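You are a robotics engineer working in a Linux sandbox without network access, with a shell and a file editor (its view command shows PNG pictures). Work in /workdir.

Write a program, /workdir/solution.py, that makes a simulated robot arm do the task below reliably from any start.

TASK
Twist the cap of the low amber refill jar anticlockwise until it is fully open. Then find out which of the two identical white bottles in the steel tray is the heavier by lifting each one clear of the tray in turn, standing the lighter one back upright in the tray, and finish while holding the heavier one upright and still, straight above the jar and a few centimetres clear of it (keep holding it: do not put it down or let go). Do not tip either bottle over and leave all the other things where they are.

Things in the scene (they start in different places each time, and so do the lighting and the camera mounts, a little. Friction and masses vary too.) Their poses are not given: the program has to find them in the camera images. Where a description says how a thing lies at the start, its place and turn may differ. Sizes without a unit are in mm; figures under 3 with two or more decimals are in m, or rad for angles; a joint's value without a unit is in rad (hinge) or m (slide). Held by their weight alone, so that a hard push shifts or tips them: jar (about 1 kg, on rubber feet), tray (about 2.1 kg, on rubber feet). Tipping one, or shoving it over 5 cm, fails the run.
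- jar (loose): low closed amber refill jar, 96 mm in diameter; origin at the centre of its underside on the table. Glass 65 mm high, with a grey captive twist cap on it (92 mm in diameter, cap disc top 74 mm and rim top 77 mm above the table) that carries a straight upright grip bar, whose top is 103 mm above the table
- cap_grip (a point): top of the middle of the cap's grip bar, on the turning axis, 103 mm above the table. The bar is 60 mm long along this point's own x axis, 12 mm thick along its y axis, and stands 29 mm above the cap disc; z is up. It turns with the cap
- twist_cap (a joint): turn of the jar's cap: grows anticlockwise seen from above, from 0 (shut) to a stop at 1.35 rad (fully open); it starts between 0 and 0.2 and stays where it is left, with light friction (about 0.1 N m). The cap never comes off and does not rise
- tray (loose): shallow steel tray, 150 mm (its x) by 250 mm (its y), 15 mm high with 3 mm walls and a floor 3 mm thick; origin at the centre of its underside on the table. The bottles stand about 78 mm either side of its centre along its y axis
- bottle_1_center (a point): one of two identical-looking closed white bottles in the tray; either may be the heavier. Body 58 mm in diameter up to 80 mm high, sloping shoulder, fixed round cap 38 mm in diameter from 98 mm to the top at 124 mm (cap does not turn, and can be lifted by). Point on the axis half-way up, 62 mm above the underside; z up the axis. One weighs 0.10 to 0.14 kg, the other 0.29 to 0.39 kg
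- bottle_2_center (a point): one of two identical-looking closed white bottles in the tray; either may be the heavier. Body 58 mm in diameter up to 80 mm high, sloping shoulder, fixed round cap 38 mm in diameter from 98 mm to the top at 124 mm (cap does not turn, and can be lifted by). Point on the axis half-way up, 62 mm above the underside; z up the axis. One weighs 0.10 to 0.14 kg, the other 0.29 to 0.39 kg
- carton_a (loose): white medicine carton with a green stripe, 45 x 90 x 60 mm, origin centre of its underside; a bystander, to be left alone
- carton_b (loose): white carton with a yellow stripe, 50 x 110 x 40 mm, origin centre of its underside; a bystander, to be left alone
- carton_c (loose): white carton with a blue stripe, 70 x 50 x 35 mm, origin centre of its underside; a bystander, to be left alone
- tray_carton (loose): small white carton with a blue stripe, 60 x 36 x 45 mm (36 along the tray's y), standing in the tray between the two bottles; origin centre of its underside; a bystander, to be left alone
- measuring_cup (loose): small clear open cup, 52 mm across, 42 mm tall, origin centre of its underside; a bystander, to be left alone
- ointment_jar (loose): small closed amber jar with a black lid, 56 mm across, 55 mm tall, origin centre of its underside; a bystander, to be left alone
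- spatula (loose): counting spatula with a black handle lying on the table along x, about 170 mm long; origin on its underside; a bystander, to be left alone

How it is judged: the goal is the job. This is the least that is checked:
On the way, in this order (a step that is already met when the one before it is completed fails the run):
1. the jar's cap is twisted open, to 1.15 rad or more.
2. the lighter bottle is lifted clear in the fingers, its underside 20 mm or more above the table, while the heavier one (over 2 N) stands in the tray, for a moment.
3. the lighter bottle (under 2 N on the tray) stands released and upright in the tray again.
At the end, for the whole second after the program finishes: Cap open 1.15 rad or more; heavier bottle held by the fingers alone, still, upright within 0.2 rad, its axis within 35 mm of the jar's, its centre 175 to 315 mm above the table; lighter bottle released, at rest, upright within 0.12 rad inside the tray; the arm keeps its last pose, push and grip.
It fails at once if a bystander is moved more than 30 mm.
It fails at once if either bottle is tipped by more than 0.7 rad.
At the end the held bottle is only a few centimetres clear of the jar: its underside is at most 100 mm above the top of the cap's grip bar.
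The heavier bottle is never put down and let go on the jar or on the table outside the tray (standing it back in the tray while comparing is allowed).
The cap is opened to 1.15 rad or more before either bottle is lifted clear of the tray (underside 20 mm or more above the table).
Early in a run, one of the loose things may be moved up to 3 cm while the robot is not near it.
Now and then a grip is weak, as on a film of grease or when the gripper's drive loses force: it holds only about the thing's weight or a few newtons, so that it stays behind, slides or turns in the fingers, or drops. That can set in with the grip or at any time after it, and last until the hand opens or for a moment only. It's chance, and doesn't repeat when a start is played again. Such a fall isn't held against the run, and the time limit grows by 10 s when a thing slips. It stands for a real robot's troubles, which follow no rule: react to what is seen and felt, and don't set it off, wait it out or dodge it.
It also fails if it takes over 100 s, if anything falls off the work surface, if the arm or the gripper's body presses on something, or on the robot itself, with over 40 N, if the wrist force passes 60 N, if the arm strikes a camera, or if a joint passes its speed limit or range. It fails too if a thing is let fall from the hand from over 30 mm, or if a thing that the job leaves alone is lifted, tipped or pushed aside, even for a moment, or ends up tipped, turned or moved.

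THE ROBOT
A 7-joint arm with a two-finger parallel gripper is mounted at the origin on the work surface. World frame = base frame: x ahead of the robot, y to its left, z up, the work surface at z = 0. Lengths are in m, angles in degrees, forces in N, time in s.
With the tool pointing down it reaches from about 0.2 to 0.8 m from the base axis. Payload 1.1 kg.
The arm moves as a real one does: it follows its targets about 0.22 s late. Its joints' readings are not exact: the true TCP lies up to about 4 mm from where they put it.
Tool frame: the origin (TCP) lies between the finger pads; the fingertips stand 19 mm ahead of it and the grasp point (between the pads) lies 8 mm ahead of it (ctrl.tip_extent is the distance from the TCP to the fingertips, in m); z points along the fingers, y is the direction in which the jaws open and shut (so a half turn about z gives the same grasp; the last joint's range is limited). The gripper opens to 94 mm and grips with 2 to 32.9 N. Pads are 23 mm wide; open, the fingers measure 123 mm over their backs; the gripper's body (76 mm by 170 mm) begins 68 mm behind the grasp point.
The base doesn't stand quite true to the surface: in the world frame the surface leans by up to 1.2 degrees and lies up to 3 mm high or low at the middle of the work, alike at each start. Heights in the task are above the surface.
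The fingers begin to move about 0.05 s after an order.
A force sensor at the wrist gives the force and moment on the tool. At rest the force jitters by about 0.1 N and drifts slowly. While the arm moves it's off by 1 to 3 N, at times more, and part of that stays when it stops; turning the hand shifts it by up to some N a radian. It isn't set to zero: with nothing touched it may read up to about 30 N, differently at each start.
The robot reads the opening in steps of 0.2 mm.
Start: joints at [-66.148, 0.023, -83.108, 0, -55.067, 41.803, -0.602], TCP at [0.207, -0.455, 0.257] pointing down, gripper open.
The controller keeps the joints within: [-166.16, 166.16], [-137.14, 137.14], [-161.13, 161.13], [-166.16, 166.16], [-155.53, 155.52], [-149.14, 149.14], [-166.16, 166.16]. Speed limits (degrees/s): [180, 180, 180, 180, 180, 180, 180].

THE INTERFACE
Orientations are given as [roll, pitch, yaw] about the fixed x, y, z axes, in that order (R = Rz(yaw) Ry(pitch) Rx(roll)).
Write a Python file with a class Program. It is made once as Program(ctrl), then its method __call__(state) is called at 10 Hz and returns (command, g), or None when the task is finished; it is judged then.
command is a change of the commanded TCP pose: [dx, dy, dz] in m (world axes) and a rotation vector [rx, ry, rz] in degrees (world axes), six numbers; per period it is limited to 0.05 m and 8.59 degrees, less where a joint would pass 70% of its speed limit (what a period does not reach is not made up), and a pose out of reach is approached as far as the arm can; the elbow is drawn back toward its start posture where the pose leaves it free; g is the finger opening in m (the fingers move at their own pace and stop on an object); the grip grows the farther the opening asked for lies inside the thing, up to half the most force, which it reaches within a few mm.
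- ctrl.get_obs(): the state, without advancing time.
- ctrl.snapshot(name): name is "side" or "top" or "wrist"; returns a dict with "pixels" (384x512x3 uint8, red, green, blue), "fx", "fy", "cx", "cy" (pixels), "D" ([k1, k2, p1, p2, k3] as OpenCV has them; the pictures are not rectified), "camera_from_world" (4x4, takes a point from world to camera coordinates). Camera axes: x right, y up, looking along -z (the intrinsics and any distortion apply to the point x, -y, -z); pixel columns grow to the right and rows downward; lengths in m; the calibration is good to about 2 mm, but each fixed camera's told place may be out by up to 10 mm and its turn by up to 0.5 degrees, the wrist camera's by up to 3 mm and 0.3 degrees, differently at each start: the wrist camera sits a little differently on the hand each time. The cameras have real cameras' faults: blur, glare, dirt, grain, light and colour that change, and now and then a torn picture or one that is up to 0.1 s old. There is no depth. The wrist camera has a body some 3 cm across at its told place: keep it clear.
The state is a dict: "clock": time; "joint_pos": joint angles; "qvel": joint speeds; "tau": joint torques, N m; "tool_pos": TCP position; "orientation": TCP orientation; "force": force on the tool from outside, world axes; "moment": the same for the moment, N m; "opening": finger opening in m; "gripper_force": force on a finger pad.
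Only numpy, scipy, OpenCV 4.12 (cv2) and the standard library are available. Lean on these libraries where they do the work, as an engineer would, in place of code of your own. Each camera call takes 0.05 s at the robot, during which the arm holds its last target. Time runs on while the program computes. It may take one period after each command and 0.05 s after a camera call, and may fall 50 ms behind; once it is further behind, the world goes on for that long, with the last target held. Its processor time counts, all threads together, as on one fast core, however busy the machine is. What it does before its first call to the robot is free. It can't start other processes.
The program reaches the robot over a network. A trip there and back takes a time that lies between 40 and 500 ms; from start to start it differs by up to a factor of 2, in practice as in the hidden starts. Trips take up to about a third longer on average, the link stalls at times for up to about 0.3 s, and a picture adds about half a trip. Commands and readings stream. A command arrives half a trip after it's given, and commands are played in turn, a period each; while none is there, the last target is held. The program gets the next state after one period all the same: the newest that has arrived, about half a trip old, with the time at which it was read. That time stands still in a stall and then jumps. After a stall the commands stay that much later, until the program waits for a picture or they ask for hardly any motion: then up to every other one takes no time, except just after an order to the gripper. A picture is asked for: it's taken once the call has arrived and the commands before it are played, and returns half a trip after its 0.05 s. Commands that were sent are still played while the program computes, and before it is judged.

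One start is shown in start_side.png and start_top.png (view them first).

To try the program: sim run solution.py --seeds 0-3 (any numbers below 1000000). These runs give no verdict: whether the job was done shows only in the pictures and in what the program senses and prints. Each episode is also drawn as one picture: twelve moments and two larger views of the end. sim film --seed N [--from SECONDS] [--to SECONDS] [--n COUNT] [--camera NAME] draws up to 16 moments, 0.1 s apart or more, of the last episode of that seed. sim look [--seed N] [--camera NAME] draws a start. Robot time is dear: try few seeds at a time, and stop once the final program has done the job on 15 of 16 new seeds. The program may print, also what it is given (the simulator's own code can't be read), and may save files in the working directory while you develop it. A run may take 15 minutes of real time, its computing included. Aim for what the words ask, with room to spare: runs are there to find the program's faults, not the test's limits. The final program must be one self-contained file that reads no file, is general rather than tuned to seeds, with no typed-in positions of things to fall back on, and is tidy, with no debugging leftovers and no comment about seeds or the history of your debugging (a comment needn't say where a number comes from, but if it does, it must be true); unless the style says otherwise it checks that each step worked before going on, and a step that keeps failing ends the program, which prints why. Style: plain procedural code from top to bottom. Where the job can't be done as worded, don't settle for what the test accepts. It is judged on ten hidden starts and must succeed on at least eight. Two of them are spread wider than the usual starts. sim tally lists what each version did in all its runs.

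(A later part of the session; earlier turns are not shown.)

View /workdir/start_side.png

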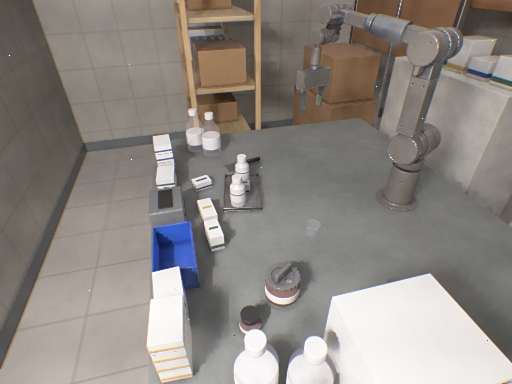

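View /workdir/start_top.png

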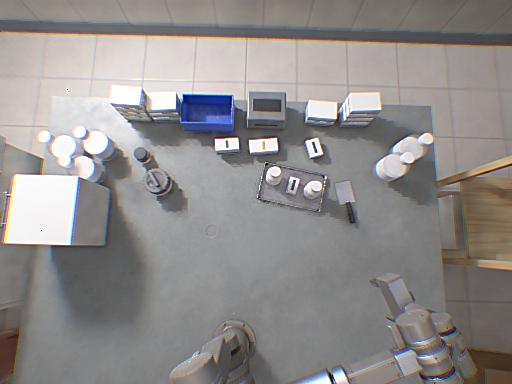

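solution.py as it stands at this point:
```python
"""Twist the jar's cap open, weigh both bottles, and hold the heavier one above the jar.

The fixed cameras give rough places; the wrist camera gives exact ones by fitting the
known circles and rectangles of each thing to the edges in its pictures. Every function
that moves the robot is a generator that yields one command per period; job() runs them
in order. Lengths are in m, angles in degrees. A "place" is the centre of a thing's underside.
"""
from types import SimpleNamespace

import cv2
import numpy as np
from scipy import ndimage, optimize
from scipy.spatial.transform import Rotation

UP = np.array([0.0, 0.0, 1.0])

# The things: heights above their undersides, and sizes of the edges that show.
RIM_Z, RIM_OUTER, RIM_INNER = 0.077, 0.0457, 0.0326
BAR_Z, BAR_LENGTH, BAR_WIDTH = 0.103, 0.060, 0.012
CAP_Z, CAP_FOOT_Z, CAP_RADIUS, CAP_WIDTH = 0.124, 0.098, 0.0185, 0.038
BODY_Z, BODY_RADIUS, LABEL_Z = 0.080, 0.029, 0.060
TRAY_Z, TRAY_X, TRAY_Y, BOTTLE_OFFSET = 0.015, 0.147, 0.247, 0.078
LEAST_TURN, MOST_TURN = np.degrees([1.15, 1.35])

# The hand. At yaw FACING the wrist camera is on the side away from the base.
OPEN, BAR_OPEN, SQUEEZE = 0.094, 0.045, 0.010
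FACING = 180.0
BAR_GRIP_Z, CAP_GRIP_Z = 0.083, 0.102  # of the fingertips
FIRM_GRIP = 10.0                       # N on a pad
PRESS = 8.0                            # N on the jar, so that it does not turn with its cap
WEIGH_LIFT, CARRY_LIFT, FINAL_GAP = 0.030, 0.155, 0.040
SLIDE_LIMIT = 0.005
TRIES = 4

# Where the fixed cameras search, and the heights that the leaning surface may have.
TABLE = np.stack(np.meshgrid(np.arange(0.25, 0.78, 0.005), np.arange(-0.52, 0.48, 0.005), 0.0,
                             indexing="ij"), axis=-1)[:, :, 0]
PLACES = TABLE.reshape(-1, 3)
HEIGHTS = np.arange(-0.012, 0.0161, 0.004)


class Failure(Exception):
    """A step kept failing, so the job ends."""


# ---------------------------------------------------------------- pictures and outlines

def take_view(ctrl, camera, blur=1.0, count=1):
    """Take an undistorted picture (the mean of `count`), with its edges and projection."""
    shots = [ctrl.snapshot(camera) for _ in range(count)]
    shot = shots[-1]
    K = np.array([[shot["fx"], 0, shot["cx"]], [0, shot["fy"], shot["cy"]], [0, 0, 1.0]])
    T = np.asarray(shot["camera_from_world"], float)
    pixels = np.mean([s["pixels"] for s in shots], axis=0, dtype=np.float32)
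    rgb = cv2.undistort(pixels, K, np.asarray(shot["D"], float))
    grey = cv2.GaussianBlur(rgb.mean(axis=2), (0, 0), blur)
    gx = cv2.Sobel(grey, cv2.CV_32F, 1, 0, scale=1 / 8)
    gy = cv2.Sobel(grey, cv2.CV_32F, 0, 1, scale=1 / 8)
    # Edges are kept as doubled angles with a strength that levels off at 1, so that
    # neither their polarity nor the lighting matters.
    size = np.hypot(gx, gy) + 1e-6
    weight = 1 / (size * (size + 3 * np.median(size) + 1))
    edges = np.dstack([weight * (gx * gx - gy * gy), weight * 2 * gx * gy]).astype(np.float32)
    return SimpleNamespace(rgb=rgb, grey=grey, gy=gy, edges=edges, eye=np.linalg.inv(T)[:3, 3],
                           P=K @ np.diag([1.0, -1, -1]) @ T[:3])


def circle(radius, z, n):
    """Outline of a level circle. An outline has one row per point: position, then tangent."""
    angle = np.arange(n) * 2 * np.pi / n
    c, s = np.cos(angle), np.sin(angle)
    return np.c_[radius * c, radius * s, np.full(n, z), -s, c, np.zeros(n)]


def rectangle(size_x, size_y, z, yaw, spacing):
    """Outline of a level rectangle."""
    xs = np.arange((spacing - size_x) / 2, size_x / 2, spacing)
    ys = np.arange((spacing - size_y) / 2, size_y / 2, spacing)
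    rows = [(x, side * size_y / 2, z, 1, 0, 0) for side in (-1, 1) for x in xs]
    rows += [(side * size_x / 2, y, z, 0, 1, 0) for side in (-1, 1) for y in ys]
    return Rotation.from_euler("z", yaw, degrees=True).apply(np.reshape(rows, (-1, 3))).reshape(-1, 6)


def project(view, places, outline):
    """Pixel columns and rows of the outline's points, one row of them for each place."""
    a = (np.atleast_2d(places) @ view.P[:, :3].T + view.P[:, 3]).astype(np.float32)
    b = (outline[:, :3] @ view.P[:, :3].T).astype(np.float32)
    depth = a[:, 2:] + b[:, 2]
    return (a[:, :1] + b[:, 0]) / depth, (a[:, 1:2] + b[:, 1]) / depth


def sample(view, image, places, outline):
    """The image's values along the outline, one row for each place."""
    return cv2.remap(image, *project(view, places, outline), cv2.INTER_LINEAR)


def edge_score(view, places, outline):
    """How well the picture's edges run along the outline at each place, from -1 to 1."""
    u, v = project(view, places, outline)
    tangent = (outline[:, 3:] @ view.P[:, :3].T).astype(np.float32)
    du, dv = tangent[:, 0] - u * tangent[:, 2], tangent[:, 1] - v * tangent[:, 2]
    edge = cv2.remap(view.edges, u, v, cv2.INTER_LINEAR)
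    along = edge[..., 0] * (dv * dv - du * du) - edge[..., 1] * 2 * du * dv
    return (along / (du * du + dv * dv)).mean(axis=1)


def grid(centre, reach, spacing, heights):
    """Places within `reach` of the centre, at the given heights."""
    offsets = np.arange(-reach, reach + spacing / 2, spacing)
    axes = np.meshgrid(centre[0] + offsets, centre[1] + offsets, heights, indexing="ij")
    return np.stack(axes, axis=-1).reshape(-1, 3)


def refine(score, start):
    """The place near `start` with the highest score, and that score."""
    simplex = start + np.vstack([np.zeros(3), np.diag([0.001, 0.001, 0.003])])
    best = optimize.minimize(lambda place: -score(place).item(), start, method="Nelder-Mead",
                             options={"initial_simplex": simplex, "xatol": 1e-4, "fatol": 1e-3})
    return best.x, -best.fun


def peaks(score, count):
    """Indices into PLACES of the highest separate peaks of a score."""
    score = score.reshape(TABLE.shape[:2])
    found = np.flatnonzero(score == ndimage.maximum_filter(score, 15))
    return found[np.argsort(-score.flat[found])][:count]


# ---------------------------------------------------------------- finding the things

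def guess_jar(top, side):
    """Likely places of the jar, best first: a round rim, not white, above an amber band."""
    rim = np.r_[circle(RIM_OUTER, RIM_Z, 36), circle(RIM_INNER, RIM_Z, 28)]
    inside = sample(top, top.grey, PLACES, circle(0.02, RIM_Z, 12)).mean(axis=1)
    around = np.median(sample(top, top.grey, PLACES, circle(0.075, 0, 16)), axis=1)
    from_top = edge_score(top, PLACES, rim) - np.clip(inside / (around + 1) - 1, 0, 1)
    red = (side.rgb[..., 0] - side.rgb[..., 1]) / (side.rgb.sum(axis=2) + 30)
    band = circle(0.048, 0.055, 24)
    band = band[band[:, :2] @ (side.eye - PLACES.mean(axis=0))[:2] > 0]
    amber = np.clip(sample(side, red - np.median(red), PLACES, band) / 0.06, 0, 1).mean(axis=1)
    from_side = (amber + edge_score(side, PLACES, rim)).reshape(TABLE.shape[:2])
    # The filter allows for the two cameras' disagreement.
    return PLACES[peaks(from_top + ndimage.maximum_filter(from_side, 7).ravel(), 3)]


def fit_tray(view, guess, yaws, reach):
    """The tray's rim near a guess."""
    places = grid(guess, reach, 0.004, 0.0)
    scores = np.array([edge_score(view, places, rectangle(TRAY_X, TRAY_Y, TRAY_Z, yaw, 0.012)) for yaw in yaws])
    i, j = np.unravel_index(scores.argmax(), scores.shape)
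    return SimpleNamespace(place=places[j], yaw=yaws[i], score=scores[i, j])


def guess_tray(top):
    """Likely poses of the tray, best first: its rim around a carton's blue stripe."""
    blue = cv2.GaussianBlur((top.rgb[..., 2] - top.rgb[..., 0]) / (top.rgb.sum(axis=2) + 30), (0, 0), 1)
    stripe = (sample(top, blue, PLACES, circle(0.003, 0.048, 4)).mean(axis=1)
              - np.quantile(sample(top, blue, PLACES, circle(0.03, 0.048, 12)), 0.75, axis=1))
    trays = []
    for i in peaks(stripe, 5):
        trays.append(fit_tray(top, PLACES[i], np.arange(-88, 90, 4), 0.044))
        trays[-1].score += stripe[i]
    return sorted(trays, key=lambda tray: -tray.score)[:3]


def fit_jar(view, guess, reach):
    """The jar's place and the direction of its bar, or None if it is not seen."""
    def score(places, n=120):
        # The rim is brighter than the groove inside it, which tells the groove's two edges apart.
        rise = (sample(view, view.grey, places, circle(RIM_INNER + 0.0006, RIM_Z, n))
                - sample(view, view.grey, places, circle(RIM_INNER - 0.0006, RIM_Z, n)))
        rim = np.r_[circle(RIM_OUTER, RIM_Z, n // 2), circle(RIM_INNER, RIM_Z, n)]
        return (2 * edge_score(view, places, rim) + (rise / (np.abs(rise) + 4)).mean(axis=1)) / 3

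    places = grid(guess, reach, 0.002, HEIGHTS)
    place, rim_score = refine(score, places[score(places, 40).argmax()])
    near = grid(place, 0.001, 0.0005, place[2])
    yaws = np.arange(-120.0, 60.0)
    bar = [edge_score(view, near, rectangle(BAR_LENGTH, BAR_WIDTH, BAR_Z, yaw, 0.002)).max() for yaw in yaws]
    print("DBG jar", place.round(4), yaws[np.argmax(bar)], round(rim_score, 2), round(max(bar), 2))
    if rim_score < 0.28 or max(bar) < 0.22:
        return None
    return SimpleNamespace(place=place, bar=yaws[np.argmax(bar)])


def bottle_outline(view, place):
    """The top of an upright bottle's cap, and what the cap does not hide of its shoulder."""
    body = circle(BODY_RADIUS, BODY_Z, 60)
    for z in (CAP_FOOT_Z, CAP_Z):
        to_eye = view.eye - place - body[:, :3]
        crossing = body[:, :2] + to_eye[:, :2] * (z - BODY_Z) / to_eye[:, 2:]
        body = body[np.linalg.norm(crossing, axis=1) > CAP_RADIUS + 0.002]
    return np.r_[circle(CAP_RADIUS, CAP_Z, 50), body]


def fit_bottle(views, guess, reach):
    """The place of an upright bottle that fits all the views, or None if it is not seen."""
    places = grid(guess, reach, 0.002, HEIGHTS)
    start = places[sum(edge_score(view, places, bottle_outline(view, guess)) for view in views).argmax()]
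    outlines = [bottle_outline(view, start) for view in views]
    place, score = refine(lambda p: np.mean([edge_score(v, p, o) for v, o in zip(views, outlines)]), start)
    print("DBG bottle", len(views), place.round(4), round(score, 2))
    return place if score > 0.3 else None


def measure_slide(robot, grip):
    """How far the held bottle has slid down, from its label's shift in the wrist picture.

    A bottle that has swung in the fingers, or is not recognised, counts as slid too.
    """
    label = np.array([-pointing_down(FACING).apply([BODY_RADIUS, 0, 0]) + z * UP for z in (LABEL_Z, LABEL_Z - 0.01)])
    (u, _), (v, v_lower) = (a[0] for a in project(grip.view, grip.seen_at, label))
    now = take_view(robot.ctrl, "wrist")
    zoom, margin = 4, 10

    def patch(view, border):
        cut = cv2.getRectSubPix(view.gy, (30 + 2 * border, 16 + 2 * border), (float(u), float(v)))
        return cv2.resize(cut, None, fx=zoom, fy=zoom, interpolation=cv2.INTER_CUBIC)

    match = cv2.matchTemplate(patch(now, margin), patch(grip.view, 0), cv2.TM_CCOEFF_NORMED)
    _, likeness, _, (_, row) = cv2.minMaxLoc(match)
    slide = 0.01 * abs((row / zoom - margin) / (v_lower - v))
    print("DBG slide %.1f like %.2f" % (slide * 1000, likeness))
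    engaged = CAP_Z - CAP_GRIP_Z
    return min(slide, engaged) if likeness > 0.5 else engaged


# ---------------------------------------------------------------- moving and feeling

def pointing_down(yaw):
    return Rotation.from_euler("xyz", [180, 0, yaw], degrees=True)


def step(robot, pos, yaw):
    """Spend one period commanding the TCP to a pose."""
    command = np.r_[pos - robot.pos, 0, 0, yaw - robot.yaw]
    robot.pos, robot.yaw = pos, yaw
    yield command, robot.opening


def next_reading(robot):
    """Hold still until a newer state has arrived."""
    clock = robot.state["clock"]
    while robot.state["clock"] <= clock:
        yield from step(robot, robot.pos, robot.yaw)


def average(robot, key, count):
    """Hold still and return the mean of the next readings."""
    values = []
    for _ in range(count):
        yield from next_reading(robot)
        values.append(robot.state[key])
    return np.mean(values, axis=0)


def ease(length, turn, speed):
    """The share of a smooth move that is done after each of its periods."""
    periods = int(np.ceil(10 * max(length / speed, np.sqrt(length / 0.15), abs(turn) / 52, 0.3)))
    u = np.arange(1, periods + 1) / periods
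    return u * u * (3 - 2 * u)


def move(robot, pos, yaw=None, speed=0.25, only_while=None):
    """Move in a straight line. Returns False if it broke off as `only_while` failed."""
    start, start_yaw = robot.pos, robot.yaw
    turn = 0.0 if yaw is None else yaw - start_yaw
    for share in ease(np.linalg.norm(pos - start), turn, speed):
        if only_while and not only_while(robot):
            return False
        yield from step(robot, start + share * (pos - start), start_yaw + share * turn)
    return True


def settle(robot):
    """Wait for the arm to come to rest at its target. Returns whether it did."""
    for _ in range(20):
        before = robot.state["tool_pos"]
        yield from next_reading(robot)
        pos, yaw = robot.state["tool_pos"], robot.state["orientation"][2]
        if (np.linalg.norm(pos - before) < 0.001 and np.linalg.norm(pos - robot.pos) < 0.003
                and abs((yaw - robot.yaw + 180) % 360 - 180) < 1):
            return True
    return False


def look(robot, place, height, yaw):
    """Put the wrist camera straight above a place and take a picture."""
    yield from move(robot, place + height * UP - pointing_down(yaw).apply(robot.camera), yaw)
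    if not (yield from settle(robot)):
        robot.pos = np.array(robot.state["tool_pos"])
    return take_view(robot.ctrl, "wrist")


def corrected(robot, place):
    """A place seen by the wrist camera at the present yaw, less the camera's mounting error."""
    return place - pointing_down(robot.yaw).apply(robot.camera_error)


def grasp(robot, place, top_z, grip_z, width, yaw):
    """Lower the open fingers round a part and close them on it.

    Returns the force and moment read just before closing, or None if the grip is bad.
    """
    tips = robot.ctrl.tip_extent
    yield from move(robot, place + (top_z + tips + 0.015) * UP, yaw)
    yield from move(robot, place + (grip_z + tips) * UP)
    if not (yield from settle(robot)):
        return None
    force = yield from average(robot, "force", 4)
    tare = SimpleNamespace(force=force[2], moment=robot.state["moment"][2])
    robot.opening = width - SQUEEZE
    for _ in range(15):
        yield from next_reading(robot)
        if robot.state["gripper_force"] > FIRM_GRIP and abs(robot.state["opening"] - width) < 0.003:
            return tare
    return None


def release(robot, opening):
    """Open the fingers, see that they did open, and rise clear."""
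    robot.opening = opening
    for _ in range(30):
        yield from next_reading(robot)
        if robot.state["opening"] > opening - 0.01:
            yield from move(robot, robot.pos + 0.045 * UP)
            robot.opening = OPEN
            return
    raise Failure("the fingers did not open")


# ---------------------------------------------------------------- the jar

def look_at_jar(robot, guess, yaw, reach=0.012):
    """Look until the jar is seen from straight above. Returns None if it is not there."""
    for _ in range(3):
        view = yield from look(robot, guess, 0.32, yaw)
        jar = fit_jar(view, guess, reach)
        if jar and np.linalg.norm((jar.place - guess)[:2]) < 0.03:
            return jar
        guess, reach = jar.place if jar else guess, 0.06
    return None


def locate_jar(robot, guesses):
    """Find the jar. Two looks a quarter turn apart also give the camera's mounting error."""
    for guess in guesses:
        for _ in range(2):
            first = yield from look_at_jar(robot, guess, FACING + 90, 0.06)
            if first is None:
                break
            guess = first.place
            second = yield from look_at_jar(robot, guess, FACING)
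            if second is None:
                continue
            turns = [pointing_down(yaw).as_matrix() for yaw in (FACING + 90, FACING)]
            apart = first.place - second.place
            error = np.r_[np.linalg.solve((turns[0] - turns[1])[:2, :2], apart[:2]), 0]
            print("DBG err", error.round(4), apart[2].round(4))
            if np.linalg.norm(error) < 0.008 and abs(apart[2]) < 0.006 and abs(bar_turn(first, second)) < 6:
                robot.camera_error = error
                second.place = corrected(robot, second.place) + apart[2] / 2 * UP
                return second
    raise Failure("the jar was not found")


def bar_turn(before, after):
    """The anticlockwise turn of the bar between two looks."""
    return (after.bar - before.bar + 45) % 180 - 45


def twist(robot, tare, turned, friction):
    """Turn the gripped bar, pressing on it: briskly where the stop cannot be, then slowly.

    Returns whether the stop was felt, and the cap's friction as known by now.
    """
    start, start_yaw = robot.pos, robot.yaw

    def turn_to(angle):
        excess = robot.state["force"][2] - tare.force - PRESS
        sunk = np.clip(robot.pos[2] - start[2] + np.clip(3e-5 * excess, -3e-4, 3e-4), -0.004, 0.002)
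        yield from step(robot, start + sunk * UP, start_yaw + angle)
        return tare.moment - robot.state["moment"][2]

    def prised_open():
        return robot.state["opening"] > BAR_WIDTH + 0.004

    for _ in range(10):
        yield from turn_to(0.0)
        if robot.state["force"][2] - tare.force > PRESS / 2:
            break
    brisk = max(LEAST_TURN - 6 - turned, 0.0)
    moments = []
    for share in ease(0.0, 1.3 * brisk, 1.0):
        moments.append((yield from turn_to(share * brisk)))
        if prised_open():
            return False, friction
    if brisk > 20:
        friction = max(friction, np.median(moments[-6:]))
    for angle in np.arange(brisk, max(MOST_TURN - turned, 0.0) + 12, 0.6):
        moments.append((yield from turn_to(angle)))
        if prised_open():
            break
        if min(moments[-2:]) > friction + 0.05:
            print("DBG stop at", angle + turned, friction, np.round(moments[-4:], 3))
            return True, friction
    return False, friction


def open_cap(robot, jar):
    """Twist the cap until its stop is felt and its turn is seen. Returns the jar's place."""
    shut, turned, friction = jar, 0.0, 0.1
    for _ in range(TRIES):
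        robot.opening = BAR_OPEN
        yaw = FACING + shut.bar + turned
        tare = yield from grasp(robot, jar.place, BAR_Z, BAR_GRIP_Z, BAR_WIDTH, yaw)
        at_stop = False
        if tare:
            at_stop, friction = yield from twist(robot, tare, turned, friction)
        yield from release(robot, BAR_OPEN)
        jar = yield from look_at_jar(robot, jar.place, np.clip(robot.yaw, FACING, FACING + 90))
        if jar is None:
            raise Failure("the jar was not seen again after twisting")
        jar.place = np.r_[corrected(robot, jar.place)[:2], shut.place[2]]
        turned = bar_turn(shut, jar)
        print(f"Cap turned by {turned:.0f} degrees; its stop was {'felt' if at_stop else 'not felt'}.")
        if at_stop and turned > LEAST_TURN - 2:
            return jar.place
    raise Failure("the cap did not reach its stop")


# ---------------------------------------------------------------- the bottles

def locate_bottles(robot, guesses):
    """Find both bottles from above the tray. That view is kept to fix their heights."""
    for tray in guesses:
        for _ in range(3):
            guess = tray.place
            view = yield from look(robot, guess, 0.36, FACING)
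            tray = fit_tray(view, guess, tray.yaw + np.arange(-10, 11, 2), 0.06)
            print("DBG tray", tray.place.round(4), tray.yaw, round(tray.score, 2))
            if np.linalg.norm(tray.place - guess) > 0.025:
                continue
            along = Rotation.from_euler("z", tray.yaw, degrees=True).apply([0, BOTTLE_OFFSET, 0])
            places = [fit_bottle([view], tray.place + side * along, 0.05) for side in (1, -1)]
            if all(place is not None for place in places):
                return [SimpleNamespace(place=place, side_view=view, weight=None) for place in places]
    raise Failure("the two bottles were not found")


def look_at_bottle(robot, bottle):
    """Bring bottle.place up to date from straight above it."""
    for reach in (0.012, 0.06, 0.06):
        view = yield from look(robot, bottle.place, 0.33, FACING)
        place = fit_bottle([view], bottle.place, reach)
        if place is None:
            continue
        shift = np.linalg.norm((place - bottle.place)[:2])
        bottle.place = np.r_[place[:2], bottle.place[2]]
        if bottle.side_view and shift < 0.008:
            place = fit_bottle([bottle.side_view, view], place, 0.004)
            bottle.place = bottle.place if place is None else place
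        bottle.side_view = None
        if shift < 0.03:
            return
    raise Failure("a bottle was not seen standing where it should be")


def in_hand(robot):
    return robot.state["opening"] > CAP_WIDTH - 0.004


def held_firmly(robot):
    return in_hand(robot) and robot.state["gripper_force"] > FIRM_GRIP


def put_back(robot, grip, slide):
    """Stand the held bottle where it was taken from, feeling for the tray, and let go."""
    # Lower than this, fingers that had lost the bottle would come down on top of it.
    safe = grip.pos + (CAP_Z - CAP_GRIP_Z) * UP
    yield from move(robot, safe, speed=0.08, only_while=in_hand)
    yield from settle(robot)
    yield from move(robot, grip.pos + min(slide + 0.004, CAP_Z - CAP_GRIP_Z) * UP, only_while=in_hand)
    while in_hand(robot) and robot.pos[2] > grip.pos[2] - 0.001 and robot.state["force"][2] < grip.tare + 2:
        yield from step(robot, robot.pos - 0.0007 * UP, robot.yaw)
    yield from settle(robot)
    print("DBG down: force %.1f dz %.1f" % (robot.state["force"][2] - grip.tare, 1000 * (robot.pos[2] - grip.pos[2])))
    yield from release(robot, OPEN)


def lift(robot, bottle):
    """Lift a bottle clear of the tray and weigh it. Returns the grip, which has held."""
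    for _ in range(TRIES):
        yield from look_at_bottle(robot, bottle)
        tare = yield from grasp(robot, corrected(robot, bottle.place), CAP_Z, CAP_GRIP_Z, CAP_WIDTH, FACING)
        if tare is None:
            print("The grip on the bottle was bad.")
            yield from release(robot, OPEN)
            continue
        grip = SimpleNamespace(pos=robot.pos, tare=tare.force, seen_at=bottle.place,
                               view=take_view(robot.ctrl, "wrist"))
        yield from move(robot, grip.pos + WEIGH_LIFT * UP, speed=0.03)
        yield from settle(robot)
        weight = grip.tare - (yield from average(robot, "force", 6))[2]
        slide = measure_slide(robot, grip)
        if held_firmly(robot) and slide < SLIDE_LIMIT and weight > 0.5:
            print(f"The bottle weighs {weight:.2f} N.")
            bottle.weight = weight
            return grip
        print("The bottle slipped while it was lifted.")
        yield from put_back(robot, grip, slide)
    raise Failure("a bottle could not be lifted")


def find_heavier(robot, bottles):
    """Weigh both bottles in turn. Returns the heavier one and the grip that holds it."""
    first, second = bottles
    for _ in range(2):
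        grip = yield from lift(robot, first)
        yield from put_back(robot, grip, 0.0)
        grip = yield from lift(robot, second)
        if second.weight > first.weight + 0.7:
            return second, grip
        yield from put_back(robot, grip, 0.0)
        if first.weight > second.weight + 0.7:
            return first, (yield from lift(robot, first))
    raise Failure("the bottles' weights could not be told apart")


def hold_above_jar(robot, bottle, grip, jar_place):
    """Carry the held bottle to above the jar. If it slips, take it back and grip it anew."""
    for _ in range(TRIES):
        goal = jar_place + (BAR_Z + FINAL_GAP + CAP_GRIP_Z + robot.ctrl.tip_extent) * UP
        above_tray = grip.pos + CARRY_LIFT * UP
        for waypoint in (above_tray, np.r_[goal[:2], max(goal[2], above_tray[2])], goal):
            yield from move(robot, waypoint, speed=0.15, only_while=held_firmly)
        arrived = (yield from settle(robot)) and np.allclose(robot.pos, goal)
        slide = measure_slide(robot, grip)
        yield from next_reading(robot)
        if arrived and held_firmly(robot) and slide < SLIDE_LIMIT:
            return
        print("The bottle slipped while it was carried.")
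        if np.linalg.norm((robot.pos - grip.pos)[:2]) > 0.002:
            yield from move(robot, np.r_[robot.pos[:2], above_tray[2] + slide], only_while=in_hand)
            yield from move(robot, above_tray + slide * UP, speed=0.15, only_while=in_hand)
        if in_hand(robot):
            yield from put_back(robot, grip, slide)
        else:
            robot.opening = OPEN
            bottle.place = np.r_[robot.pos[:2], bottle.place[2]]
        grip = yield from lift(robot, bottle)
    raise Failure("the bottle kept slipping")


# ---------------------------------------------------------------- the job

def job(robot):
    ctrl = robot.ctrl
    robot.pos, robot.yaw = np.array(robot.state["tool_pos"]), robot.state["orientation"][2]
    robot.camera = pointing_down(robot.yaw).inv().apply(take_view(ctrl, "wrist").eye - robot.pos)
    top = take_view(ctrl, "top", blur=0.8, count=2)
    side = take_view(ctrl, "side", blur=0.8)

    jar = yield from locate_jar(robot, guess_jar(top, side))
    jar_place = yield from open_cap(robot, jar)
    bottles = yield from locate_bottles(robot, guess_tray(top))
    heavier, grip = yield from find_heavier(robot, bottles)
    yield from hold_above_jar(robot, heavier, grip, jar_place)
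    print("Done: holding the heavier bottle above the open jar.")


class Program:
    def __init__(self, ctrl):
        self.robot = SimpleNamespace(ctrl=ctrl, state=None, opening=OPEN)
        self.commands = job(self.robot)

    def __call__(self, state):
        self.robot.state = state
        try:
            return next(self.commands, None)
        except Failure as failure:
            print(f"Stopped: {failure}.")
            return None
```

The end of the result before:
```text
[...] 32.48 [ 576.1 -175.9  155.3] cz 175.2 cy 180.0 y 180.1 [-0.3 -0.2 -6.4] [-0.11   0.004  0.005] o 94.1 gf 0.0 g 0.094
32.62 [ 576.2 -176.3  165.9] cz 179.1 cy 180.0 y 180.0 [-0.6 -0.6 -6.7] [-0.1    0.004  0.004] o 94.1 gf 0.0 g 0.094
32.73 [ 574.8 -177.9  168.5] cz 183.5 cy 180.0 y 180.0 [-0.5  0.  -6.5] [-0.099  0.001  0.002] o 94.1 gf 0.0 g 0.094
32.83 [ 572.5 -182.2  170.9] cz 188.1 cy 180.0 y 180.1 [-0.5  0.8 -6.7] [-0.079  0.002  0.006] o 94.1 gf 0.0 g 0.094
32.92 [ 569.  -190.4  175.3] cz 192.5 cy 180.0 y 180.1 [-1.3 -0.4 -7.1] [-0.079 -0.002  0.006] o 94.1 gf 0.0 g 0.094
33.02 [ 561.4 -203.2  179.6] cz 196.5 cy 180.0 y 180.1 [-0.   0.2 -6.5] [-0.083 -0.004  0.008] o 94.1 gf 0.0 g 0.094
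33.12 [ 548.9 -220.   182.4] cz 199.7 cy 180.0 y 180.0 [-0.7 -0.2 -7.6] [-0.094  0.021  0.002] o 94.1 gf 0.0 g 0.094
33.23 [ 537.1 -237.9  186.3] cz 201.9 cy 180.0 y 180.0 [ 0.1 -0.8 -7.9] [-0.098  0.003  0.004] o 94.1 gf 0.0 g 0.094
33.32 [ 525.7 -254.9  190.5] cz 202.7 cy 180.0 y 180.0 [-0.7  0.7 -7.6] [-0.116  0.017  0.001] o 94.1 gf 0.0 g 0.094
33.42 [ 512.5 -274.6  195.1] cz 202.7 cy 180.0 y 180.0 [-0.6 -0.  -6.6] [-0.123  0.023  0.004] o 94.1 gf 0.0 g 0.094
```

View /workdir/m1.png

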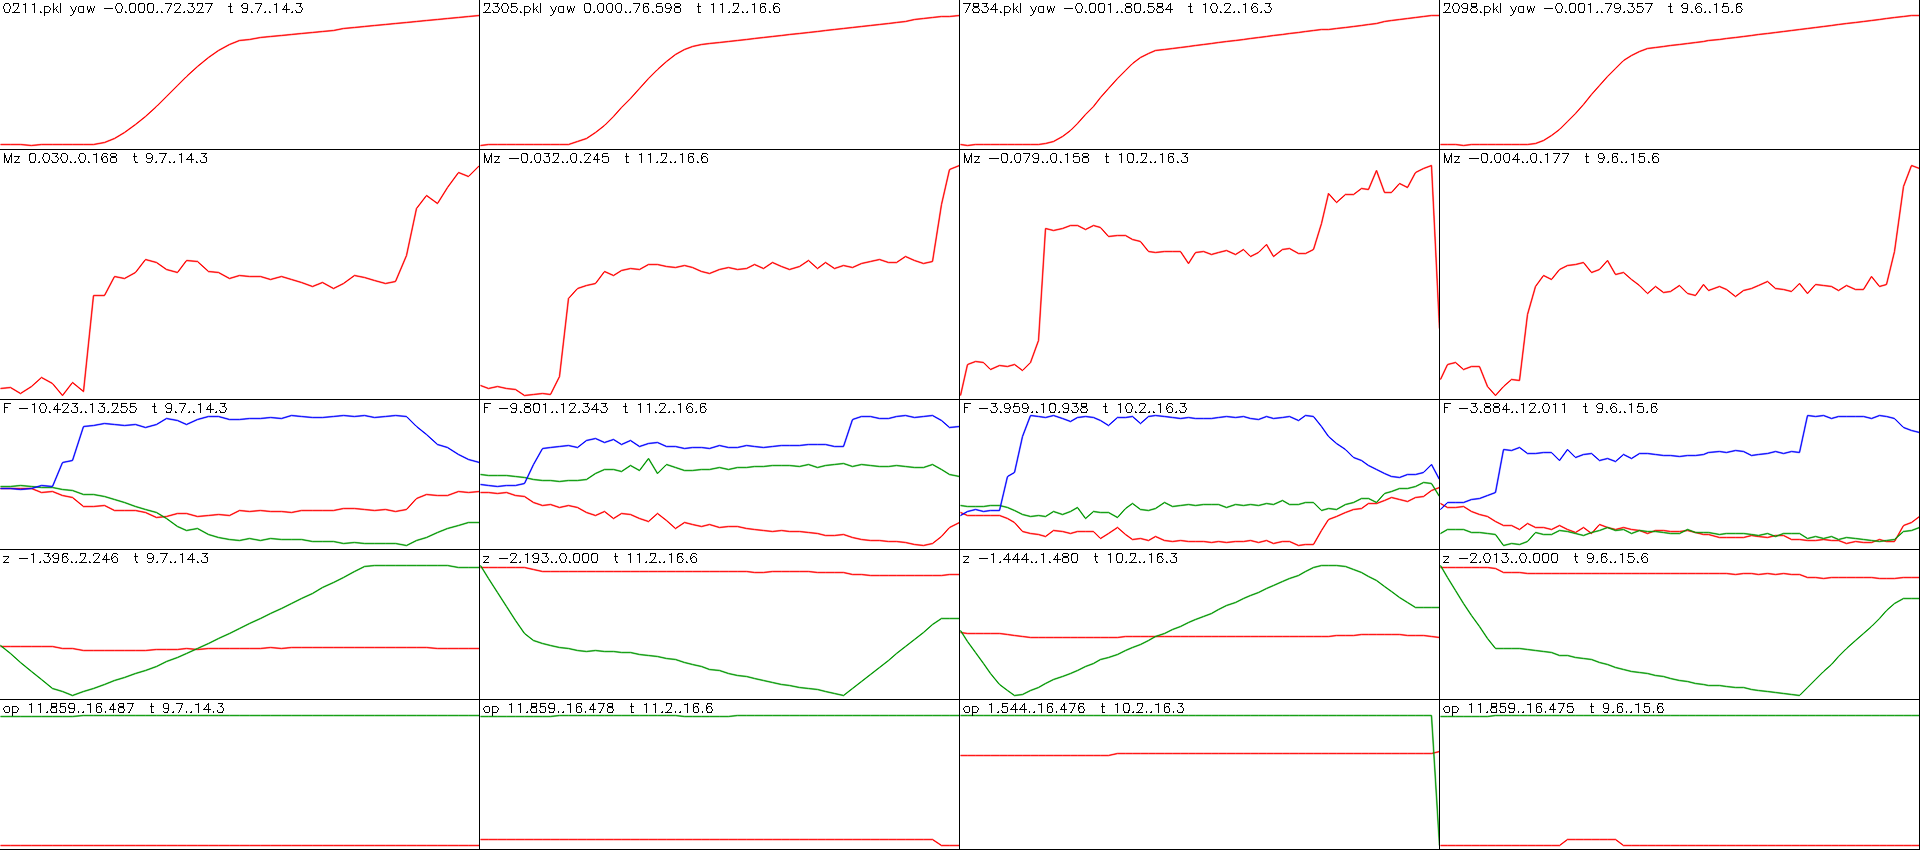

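```bash
cd /workdir; python3 - <<'E'
s=open('solution.py').read()
def between(a,b,new):
    global s
    i=s.index(a); j=s.index(b,i); s=s[:i]+new+s[j:]
s=s.replace('''PRESS = 8.0                            # N on the jar, so that it does not turn with its cap
''','''PRESS = (9.0, 18.0)                    # N on the jar, so that it does not turn with its cap
STOP_RISE = 0.025                      # N m above the cap's friction
''').replace('''TRIES = 4
''','''TRIES = 4
LAST_REGRIP = 80.0                     # s; any later, there is no time to fetch the bottle anew
''')
between('def twist(','def open_cap(','''def twist(robot, tare, turned):
    """Turn the gripped bar, pressing on it, until the stop is felt. Returns whether it was.

    The bar goes briskly to a little short of where the stop can be, and slowly from there,
    where the stop shows as a rise of the moment above the cap's own friction.
    """
    start, start_yaw = robot.pos, robot.yaw

    def press():
        return robot.state["force"][2] - tare.force

    def turn_to(angle):
        excess = press() - np.clip(press(), *PRESS)
        height = np.clip(robot.pos[2] - start[2] + 3e-5 * excess, -0.004, 0.002)
        yield from step(robot, start + height * UP, start_yaw + angle)

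    def prised_open():
        return robot.state["opening"] > BAR_WIDTH + 0.004

    for _ in range(12):
        yield from turn_to(0.0)
        if press() > PRESS[0] / 2:
            break
    brisk = LEAST_TURN - 9 - turned
    for share in ease(0.0, 1.3 * brisk, 1.0):
        yield from turn_to(share * brisk)
        if prised_open():
            return False
    moments, clock = [], robot.state["clock"]
    for angle in np.arange(brisk, max(MOST_TURN - turned, 0.0) + 15, 0.6):
        yaw_before = robot.state["orientation"][2]
        yield from turn_to(angle)
        if prised_open():
            return False
        speed = (robot.state["orientation"][2] - yaw_before + 180) % 360 - 180
        if robot.state["clock"] > clock and (moments or 0.3 < speed < 1.5 and angle > brisk + 2):
            moments.append(tare.moment - robot.state["moment"][2])
        clock = robot.state["clock"]
        if len(moments) > 5 and min(moments[-3:]) > np.median(moments[-15:-3]) + STOP_RISE:
            print("DBG stop at %.1f" % (angle + turned), len(moments), np.round(moments[-8:], 3), "press %.1f" % press())
            return True
    return False


''')
s=s.replace('''    shut, turned, friction = jar, 0.0, 0.1
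''','''    shut, turned = jar, 0.0
''').replace('''        at_stop = False
        if tare:
            at_stop, friction = yield from twist(robot, tare, turned, friction)
''','''        at_stop = tare is not None and (yield from twist(robot, tare, turned))
''')
between('def put_back(','def lift(','''def put_back(robot, grip, slide):
    """Stand the held bottle where it was taken from, feeling for the tray, and let go."""
    # Pause where fingers that have lost the bottle would be about to come down on top of it.
    yield from move(robot, grip.pos + CAP_HELD * UP, speed=0.08, only_while=in_hand)
    yield from settle(robot)
    yield from move(robot, grip.pos + min(slide + 0.004, CAP_HELD) * UP, only_while=in_hand)
    standing = grip.tare + 0.5
    while in_hand(robot) and robot.pos[2] > grip.pos[2] - 0.006:
        if robot.state["force"][2] > standing and (yield from average(robot, "force", 2))[2] > standing:
            break
        yield from step(robot, robot.pos - (0.0007 if robot.pos[2] > grip.pos[2] else 0.0003) * UP, robot.yaw)
    print("DBG down: force %.1f dz %.1f" % (robot.state["force"][2] - grip.tare, 1000 * (robot.pos[2] - grip.pos[2])))
    yield from release(robot, OPEN)


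''')
s=s.replace('''    engaged = CAP_Z - CAP_GRIP_Z
    return min(slide, engaged) if likeness > 0.5 else engaged''','''    return min(slide, CAP_HELD) if likeness > 0.5 else CAP_HELD''')
s=s.replace('''FIRM_GRIP = 10.0 ''','''CAP_HELD = CAP_Z - CAP_GRIP_Z          # length of a bottle's cap between the fingers
FIRM_GRIP = 10.0 ''')
between('def find_heavier(','# ---------------------------------------------------------------- the job','''def find_heavier(robot, bottles):
    """Weigh both bottles in turn. Returns the heavier one and the grip that holds it."""
    first, second = bottles
    for _ in range(2):
        grip = yield from lift(robot, first)
        yield from put_back(robot, grip, 0.0)
        yield from look_at_bottle(robot, first)
        grip = yield from lift(robot, second)
        if second.weight > first.weight + WEIGHT_GAP:
            return second, grip
        yield from put_back(robot, grip, 0.0)
        yield from look_at_bottle(robot, second)
        if first.weight > second.weight + WEIGHT_GAP:
            return first, (yield from lift(robot, first))
    raise Failure("the bottles' weights could not be told apart")


def carry(robot, goal, height, only_while):
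    """Go up to a height, across, and down to the goal. Returns False if it broke off."""
    for waypoint in (np.r_[robot.pos[:2], height], np.r_[goal[:2], height], goal):
        if not (yield from move(robot, waypoint, speed=0.15, only_while=only_while)):
            return False
    return True


def hold_above_jar(robot, bottle, grip, jar_place):
    """Carry the held bottle to above the jar. If it slips, take it back and grip it anew."""
    goal = jar_place + (BAR_Z + FINAL_GAP + CAP_GRIP_Z + robot.ctrl.tip_extent) * UP
    for _ in range(TRIES):
        height = max(grip.pos[2] + CARRY_LIFT, goal[2])
        arrived = yield from carry(robot, goal, height, held_firmly)
        last_held_at = robot.state["tool_pos"]
        arrived &= yield from settle(robot)
        slide = measure_slide(robot, grip)
        yield from next_reading(robot)
        if arrived and held_firmly(robot) and slide < SLIDE_LIMIT:
            return
        print("The bottle slipped while it was carried.")
        if in_hand(robot) and robot.state["clock"] > LAST_REGRIP:
            print("There is no time to grip it anew, so it is held as it is.")
            if (yield from carry(robot, goal + slide * UP, height + slide, in_hand)) and (yield from settle(robot)):
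                return
        if np.linalg.norm((robot.pos - grip.pos)[:2]) > 0.001:
            yield from carry(robot, np.r_[grip.pos[:2], height], height + slide, in_hand)
        if in_hand(robot):
            yield from put_back(robot, grip, slide)
        else:
            robot.opening = OPEN
            bottle.place = np.r_[last_held_at[:2], bottle.place[2]]
        grip = yield from lift(robot, bottle)
    raise Failure("the bottle kept slipping")


''')
s=s.replace('''SLIDE_LIMIT = 0.005
''','''WEIGHT_GAP = 0.7                       # N; the bottles differ by twice this at least
SLIDE_LIMIT = 0.005
''')
open('solution.py','w').write(s)
E
cat solution.py devtail.py > dev.py; sim run dev.py --seeds 4-11 > o.txt; grep -v -E "DBG (jar|bottle)|drawn" o.txt
```

```text
seed 4: ran (45.25 s, 0.6 s of it while the program computed)
  peaks (forces smoothed over 0.04 s; joint_speed as a share of its limit): {'wrist_N': 10.86, 'joint_speed': 0.44}
  printed:
    data/r_1799219410659547.pkl
    DBG err [-0.0021  0.0003  0.    ] -0.0005
    DBG stop at 76.1 29 [0.066 0.068 0.07  0.069 0.07  0.123 0.113 0.136] press 9.5
    Cap turned by 75 degrees; its stop was felt.
    DBG tray [ 0.495 -0.16   0.   ] 12 0.58
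    DBG slide 0.8 like 0.94
    The bottle weighs 1.63 N.
    DBG down: force 3.8 dz -1.4
    DBG slide 0.0 like 0.98
    The bottle weighs 3.47 N.
    DBG slide 0.8 like 0.93
    Done: holding the heavier bottle above the open jar.
seed 5: ran (67.72 s, 1.17 s of it while the program computed)
  peaks (forces smoothed over 0.04 s; joint_speed as a share of its limit): {'wrist_N': 12.29, 'joint_speed': 0.47}
  printed:
    data/r_1799219410644815.pkl
    DBG err [ 0.0151 -0.0079  0.    ] -0.0015
    DBG err [-0.0035 -0.0009  0.    ] 0.0002
    DBG stop at 82.1 39 [0.399 0.407 0.398 0.406 0.404 0.428 0.445 0.452] press 10.2
    Cap turned by 80 degrees; its stop was felt.
    DBG tray [ 0.601 -0.106  0.   ] -16 0.55
    DBG slide 0.0 like 0.96
    The bottle weighs 4.01 N.
    DBG down: force 7.2 dz -2.6
    DBG slide 0.0 like 0.96
    The bottle weighs 1.38 N.
    DBG down: force 6.3 dz -2.0
    DBG slide 0.0 like 0.98
    The bottle weighs 3.83 N.
    DBG slide 0.0 like 0.95
    Done: holding the heavier bottle above the open jar.
seed 6: ran (46.51 s, 0.68 s of it while the program computed)
  peaks (forces smoothed over 0.04 s; joint_speed as a share of its limit): {'wrist_N': 10.96, 'joint_speed': 0.44}
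  printed:
    data/r_1799219410661488.pkl
    DBG err [-0.0014 -0.0005  0.    ] 0.0005
    DBG stop at 71.9 22 [0.217 0.219 0.222 0.237 0.233 0.248 0.318 0.342] press 10.8
    Cap turned by 71 degrees; its stop was felt.
    DBG tray [ 0.521 -0.131  0.   ] 6 0.51
    DBG slide 0.0 like 0.93
    The bottle weighs 1.67 N.
    DBG down: force 6.6 dz -1.7
    DBG slide 0.0 like 0.94
    The bottle weighs 3.94 N.
    DBG slide 0.8 like 0.90
    Done: holding the heavier bottle above the open jar.
seed 7: ran (67.23 s, 0.73 s of it while the program computed)
  peaks (forces smoothed over 0.04 s; joint_speed as a share of its limit): {'wrist_N': 14.94, 'joint_speed': 0.46}
  printed:
    data/r_1799219410633541.pkl
    DBG err [-0.0013  0.0009  0.    ] -0.0004
    DBG stop at 79.1 34 [0.161 0.163 0.155 0.156 0.167 0.188 0.196 0.206] press 10.8
    Cap turned by 78 degrees; its stop was felt.
    DBG tray [ 0.617 -0.157  0.   ] 10 0.5
    DBG slide 0.0 like 0.95
    The bottle weighs 3.46 N.
    DBG down: force 5.7 dz -2.0
    DBG slide 0.0 like 0.94
    The bottle weighs 1.18 N.
    DBG down: force 5.5 dz -2.0
    DBG slide 28.7 like 0.57
    The bottle slipped while it was lifted.
    DBG down: force -0.4 dz 30.0
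    DBG slide 0.0 like 0.96
    The bottle weighs 3.47 N.
    DBG slide 0.8 like 0.87
    Done: holding the heavier bottle above the open jar.
seed 8: ran (60.81 s, 0.96 s of it while the program computed)
  peaks (forces smoothed over 0.04 s; joint_speed as a share of its limit): {'wrist_N': 12.8, 'joint_speed': 0.46}
  printed:
    data/r_1799219469966484.pkl
    DBG err [-0.0007  0.0007  0.    ] 0.0002
    DBG stop at 73.7 25 [0.156 0.156 0.153 0.154 0.159 0.222 0.256 0.268] press 10.3
    Cap turned by 73 degrees; its stop was felt.
    DBG tray [ 0.472 -0.203  0.   ] -14 0.59
    DBG slide 0.0 like 0.94
    The bottle weighs 3.72 N.
    DBG down: force 6.4 dz -2.0
    DBG slide 0.0 like 0.89
    The bottle weighs 1.40 N.
    DBG down: force 3.2 dz -1.4
    DBG slide 0.0 like 0.97
    The bottle weighs 3.63 N.
    DBG slide 1.5 like 0.86
    Done: holding the heavier bottle above the open jar.
seed 9: ran (45.38 s, 0.81 s of it while the program computed)
  peaks (forces smoothed over 0.04 s; joint_speed as a share of its limit): {'wrist_N': 12.84, 'joint_speed': 0.45}
  printed:
    data/r_1799219472436281.pkl
    DBG err [-0.002 -0.001  0.   ] 0.0002
    DBG stop at 73.1 24 [-0.016 -0.022 -0.013 -0.014 -0.012  0.033  0.049  0.061] press 11.1
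    Cap turned by 71 degrees; its stop was felt.
    DBG tray [ 0.52  -0.029  0.   ] -16 0.52
    DBG slide 0.0 like 0.99
    The bottle weighs 1.52 N.
    DBG down: force 7.3 dz -2.0
    DBG slide 0.0 like 0.95
    The bottle weighs 3.72 N.
    DBG slide 0.8 like 0.92
    Done: holding the heavier bottle above the open jar.
seed 10: ran (56.54 s, 0.7 s of it while the program computed)
  peaks (forces smoothed over 0.04 s; joint_speed as a share of its limit): {'wrist_N': 10.49, 'joint_speed': 0.42}
  printed:
    data/r_1799219494648603.pkl
    DBG err [-0.0001  0.0024  0.    ] 0.0009
    DBG stop at 76.1 29 [0.42  0.422 0.427 0.42  0.408 0.45  0.48  0.552] press 10.5
    Cap turned by 75 degrees; its stop was felt.
    DBG tray [ 0.563 -0.126  0.   ] -4 0.5
    DBG slide 0.0 like 0.93
    The bottle weighs 3.80 N.
    DBG down: force 6.4 dz -2.0
    DBG slide 0.0 like 0.90
    The bottle weighs 1.77 N.
    DBG down: force 6.1 dz -2.0
    DBG slide 0.0 like 0.94
    The bottle weighs 3.79 N.
    DBG slide 0.8 like 0.93
    Done: holding the heavier bottle above the open jar.
seed 11: ran (46.53 s, 0.93 s of it while the program computed)
  peaks (forces smoothed over 0.04 s; joint_speed as a share of its limit): {'wrist_N': 11.66, 'joint_speed': 0.48}
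  printed:
    data/r_1799219503075096.pkl
    DBG err [ 0.0009 -0.0014  0.    ] -0.0002
    DBG stop at 80.3 36 [0.099 0.096 0.144 0.125 0.116 0.124 0.127 0.141] press 5.4
    Cap turned by 80 degrees; its stop was felt.
    DBG tray [ 0.511 -0.31   0.   ] 14 0.51
    DBG slide 0.0 like 0.99
    The bottle weighs 1.25 N.
    DBG down: force 0.9 dz -1.1
    DBG slide 0.0 like 0.98
    The bottle weighs 2.90 N.
    DBG slide 0.0 like 0.95
    Done: holding the heavier bottle above the open jar.
8 run
```

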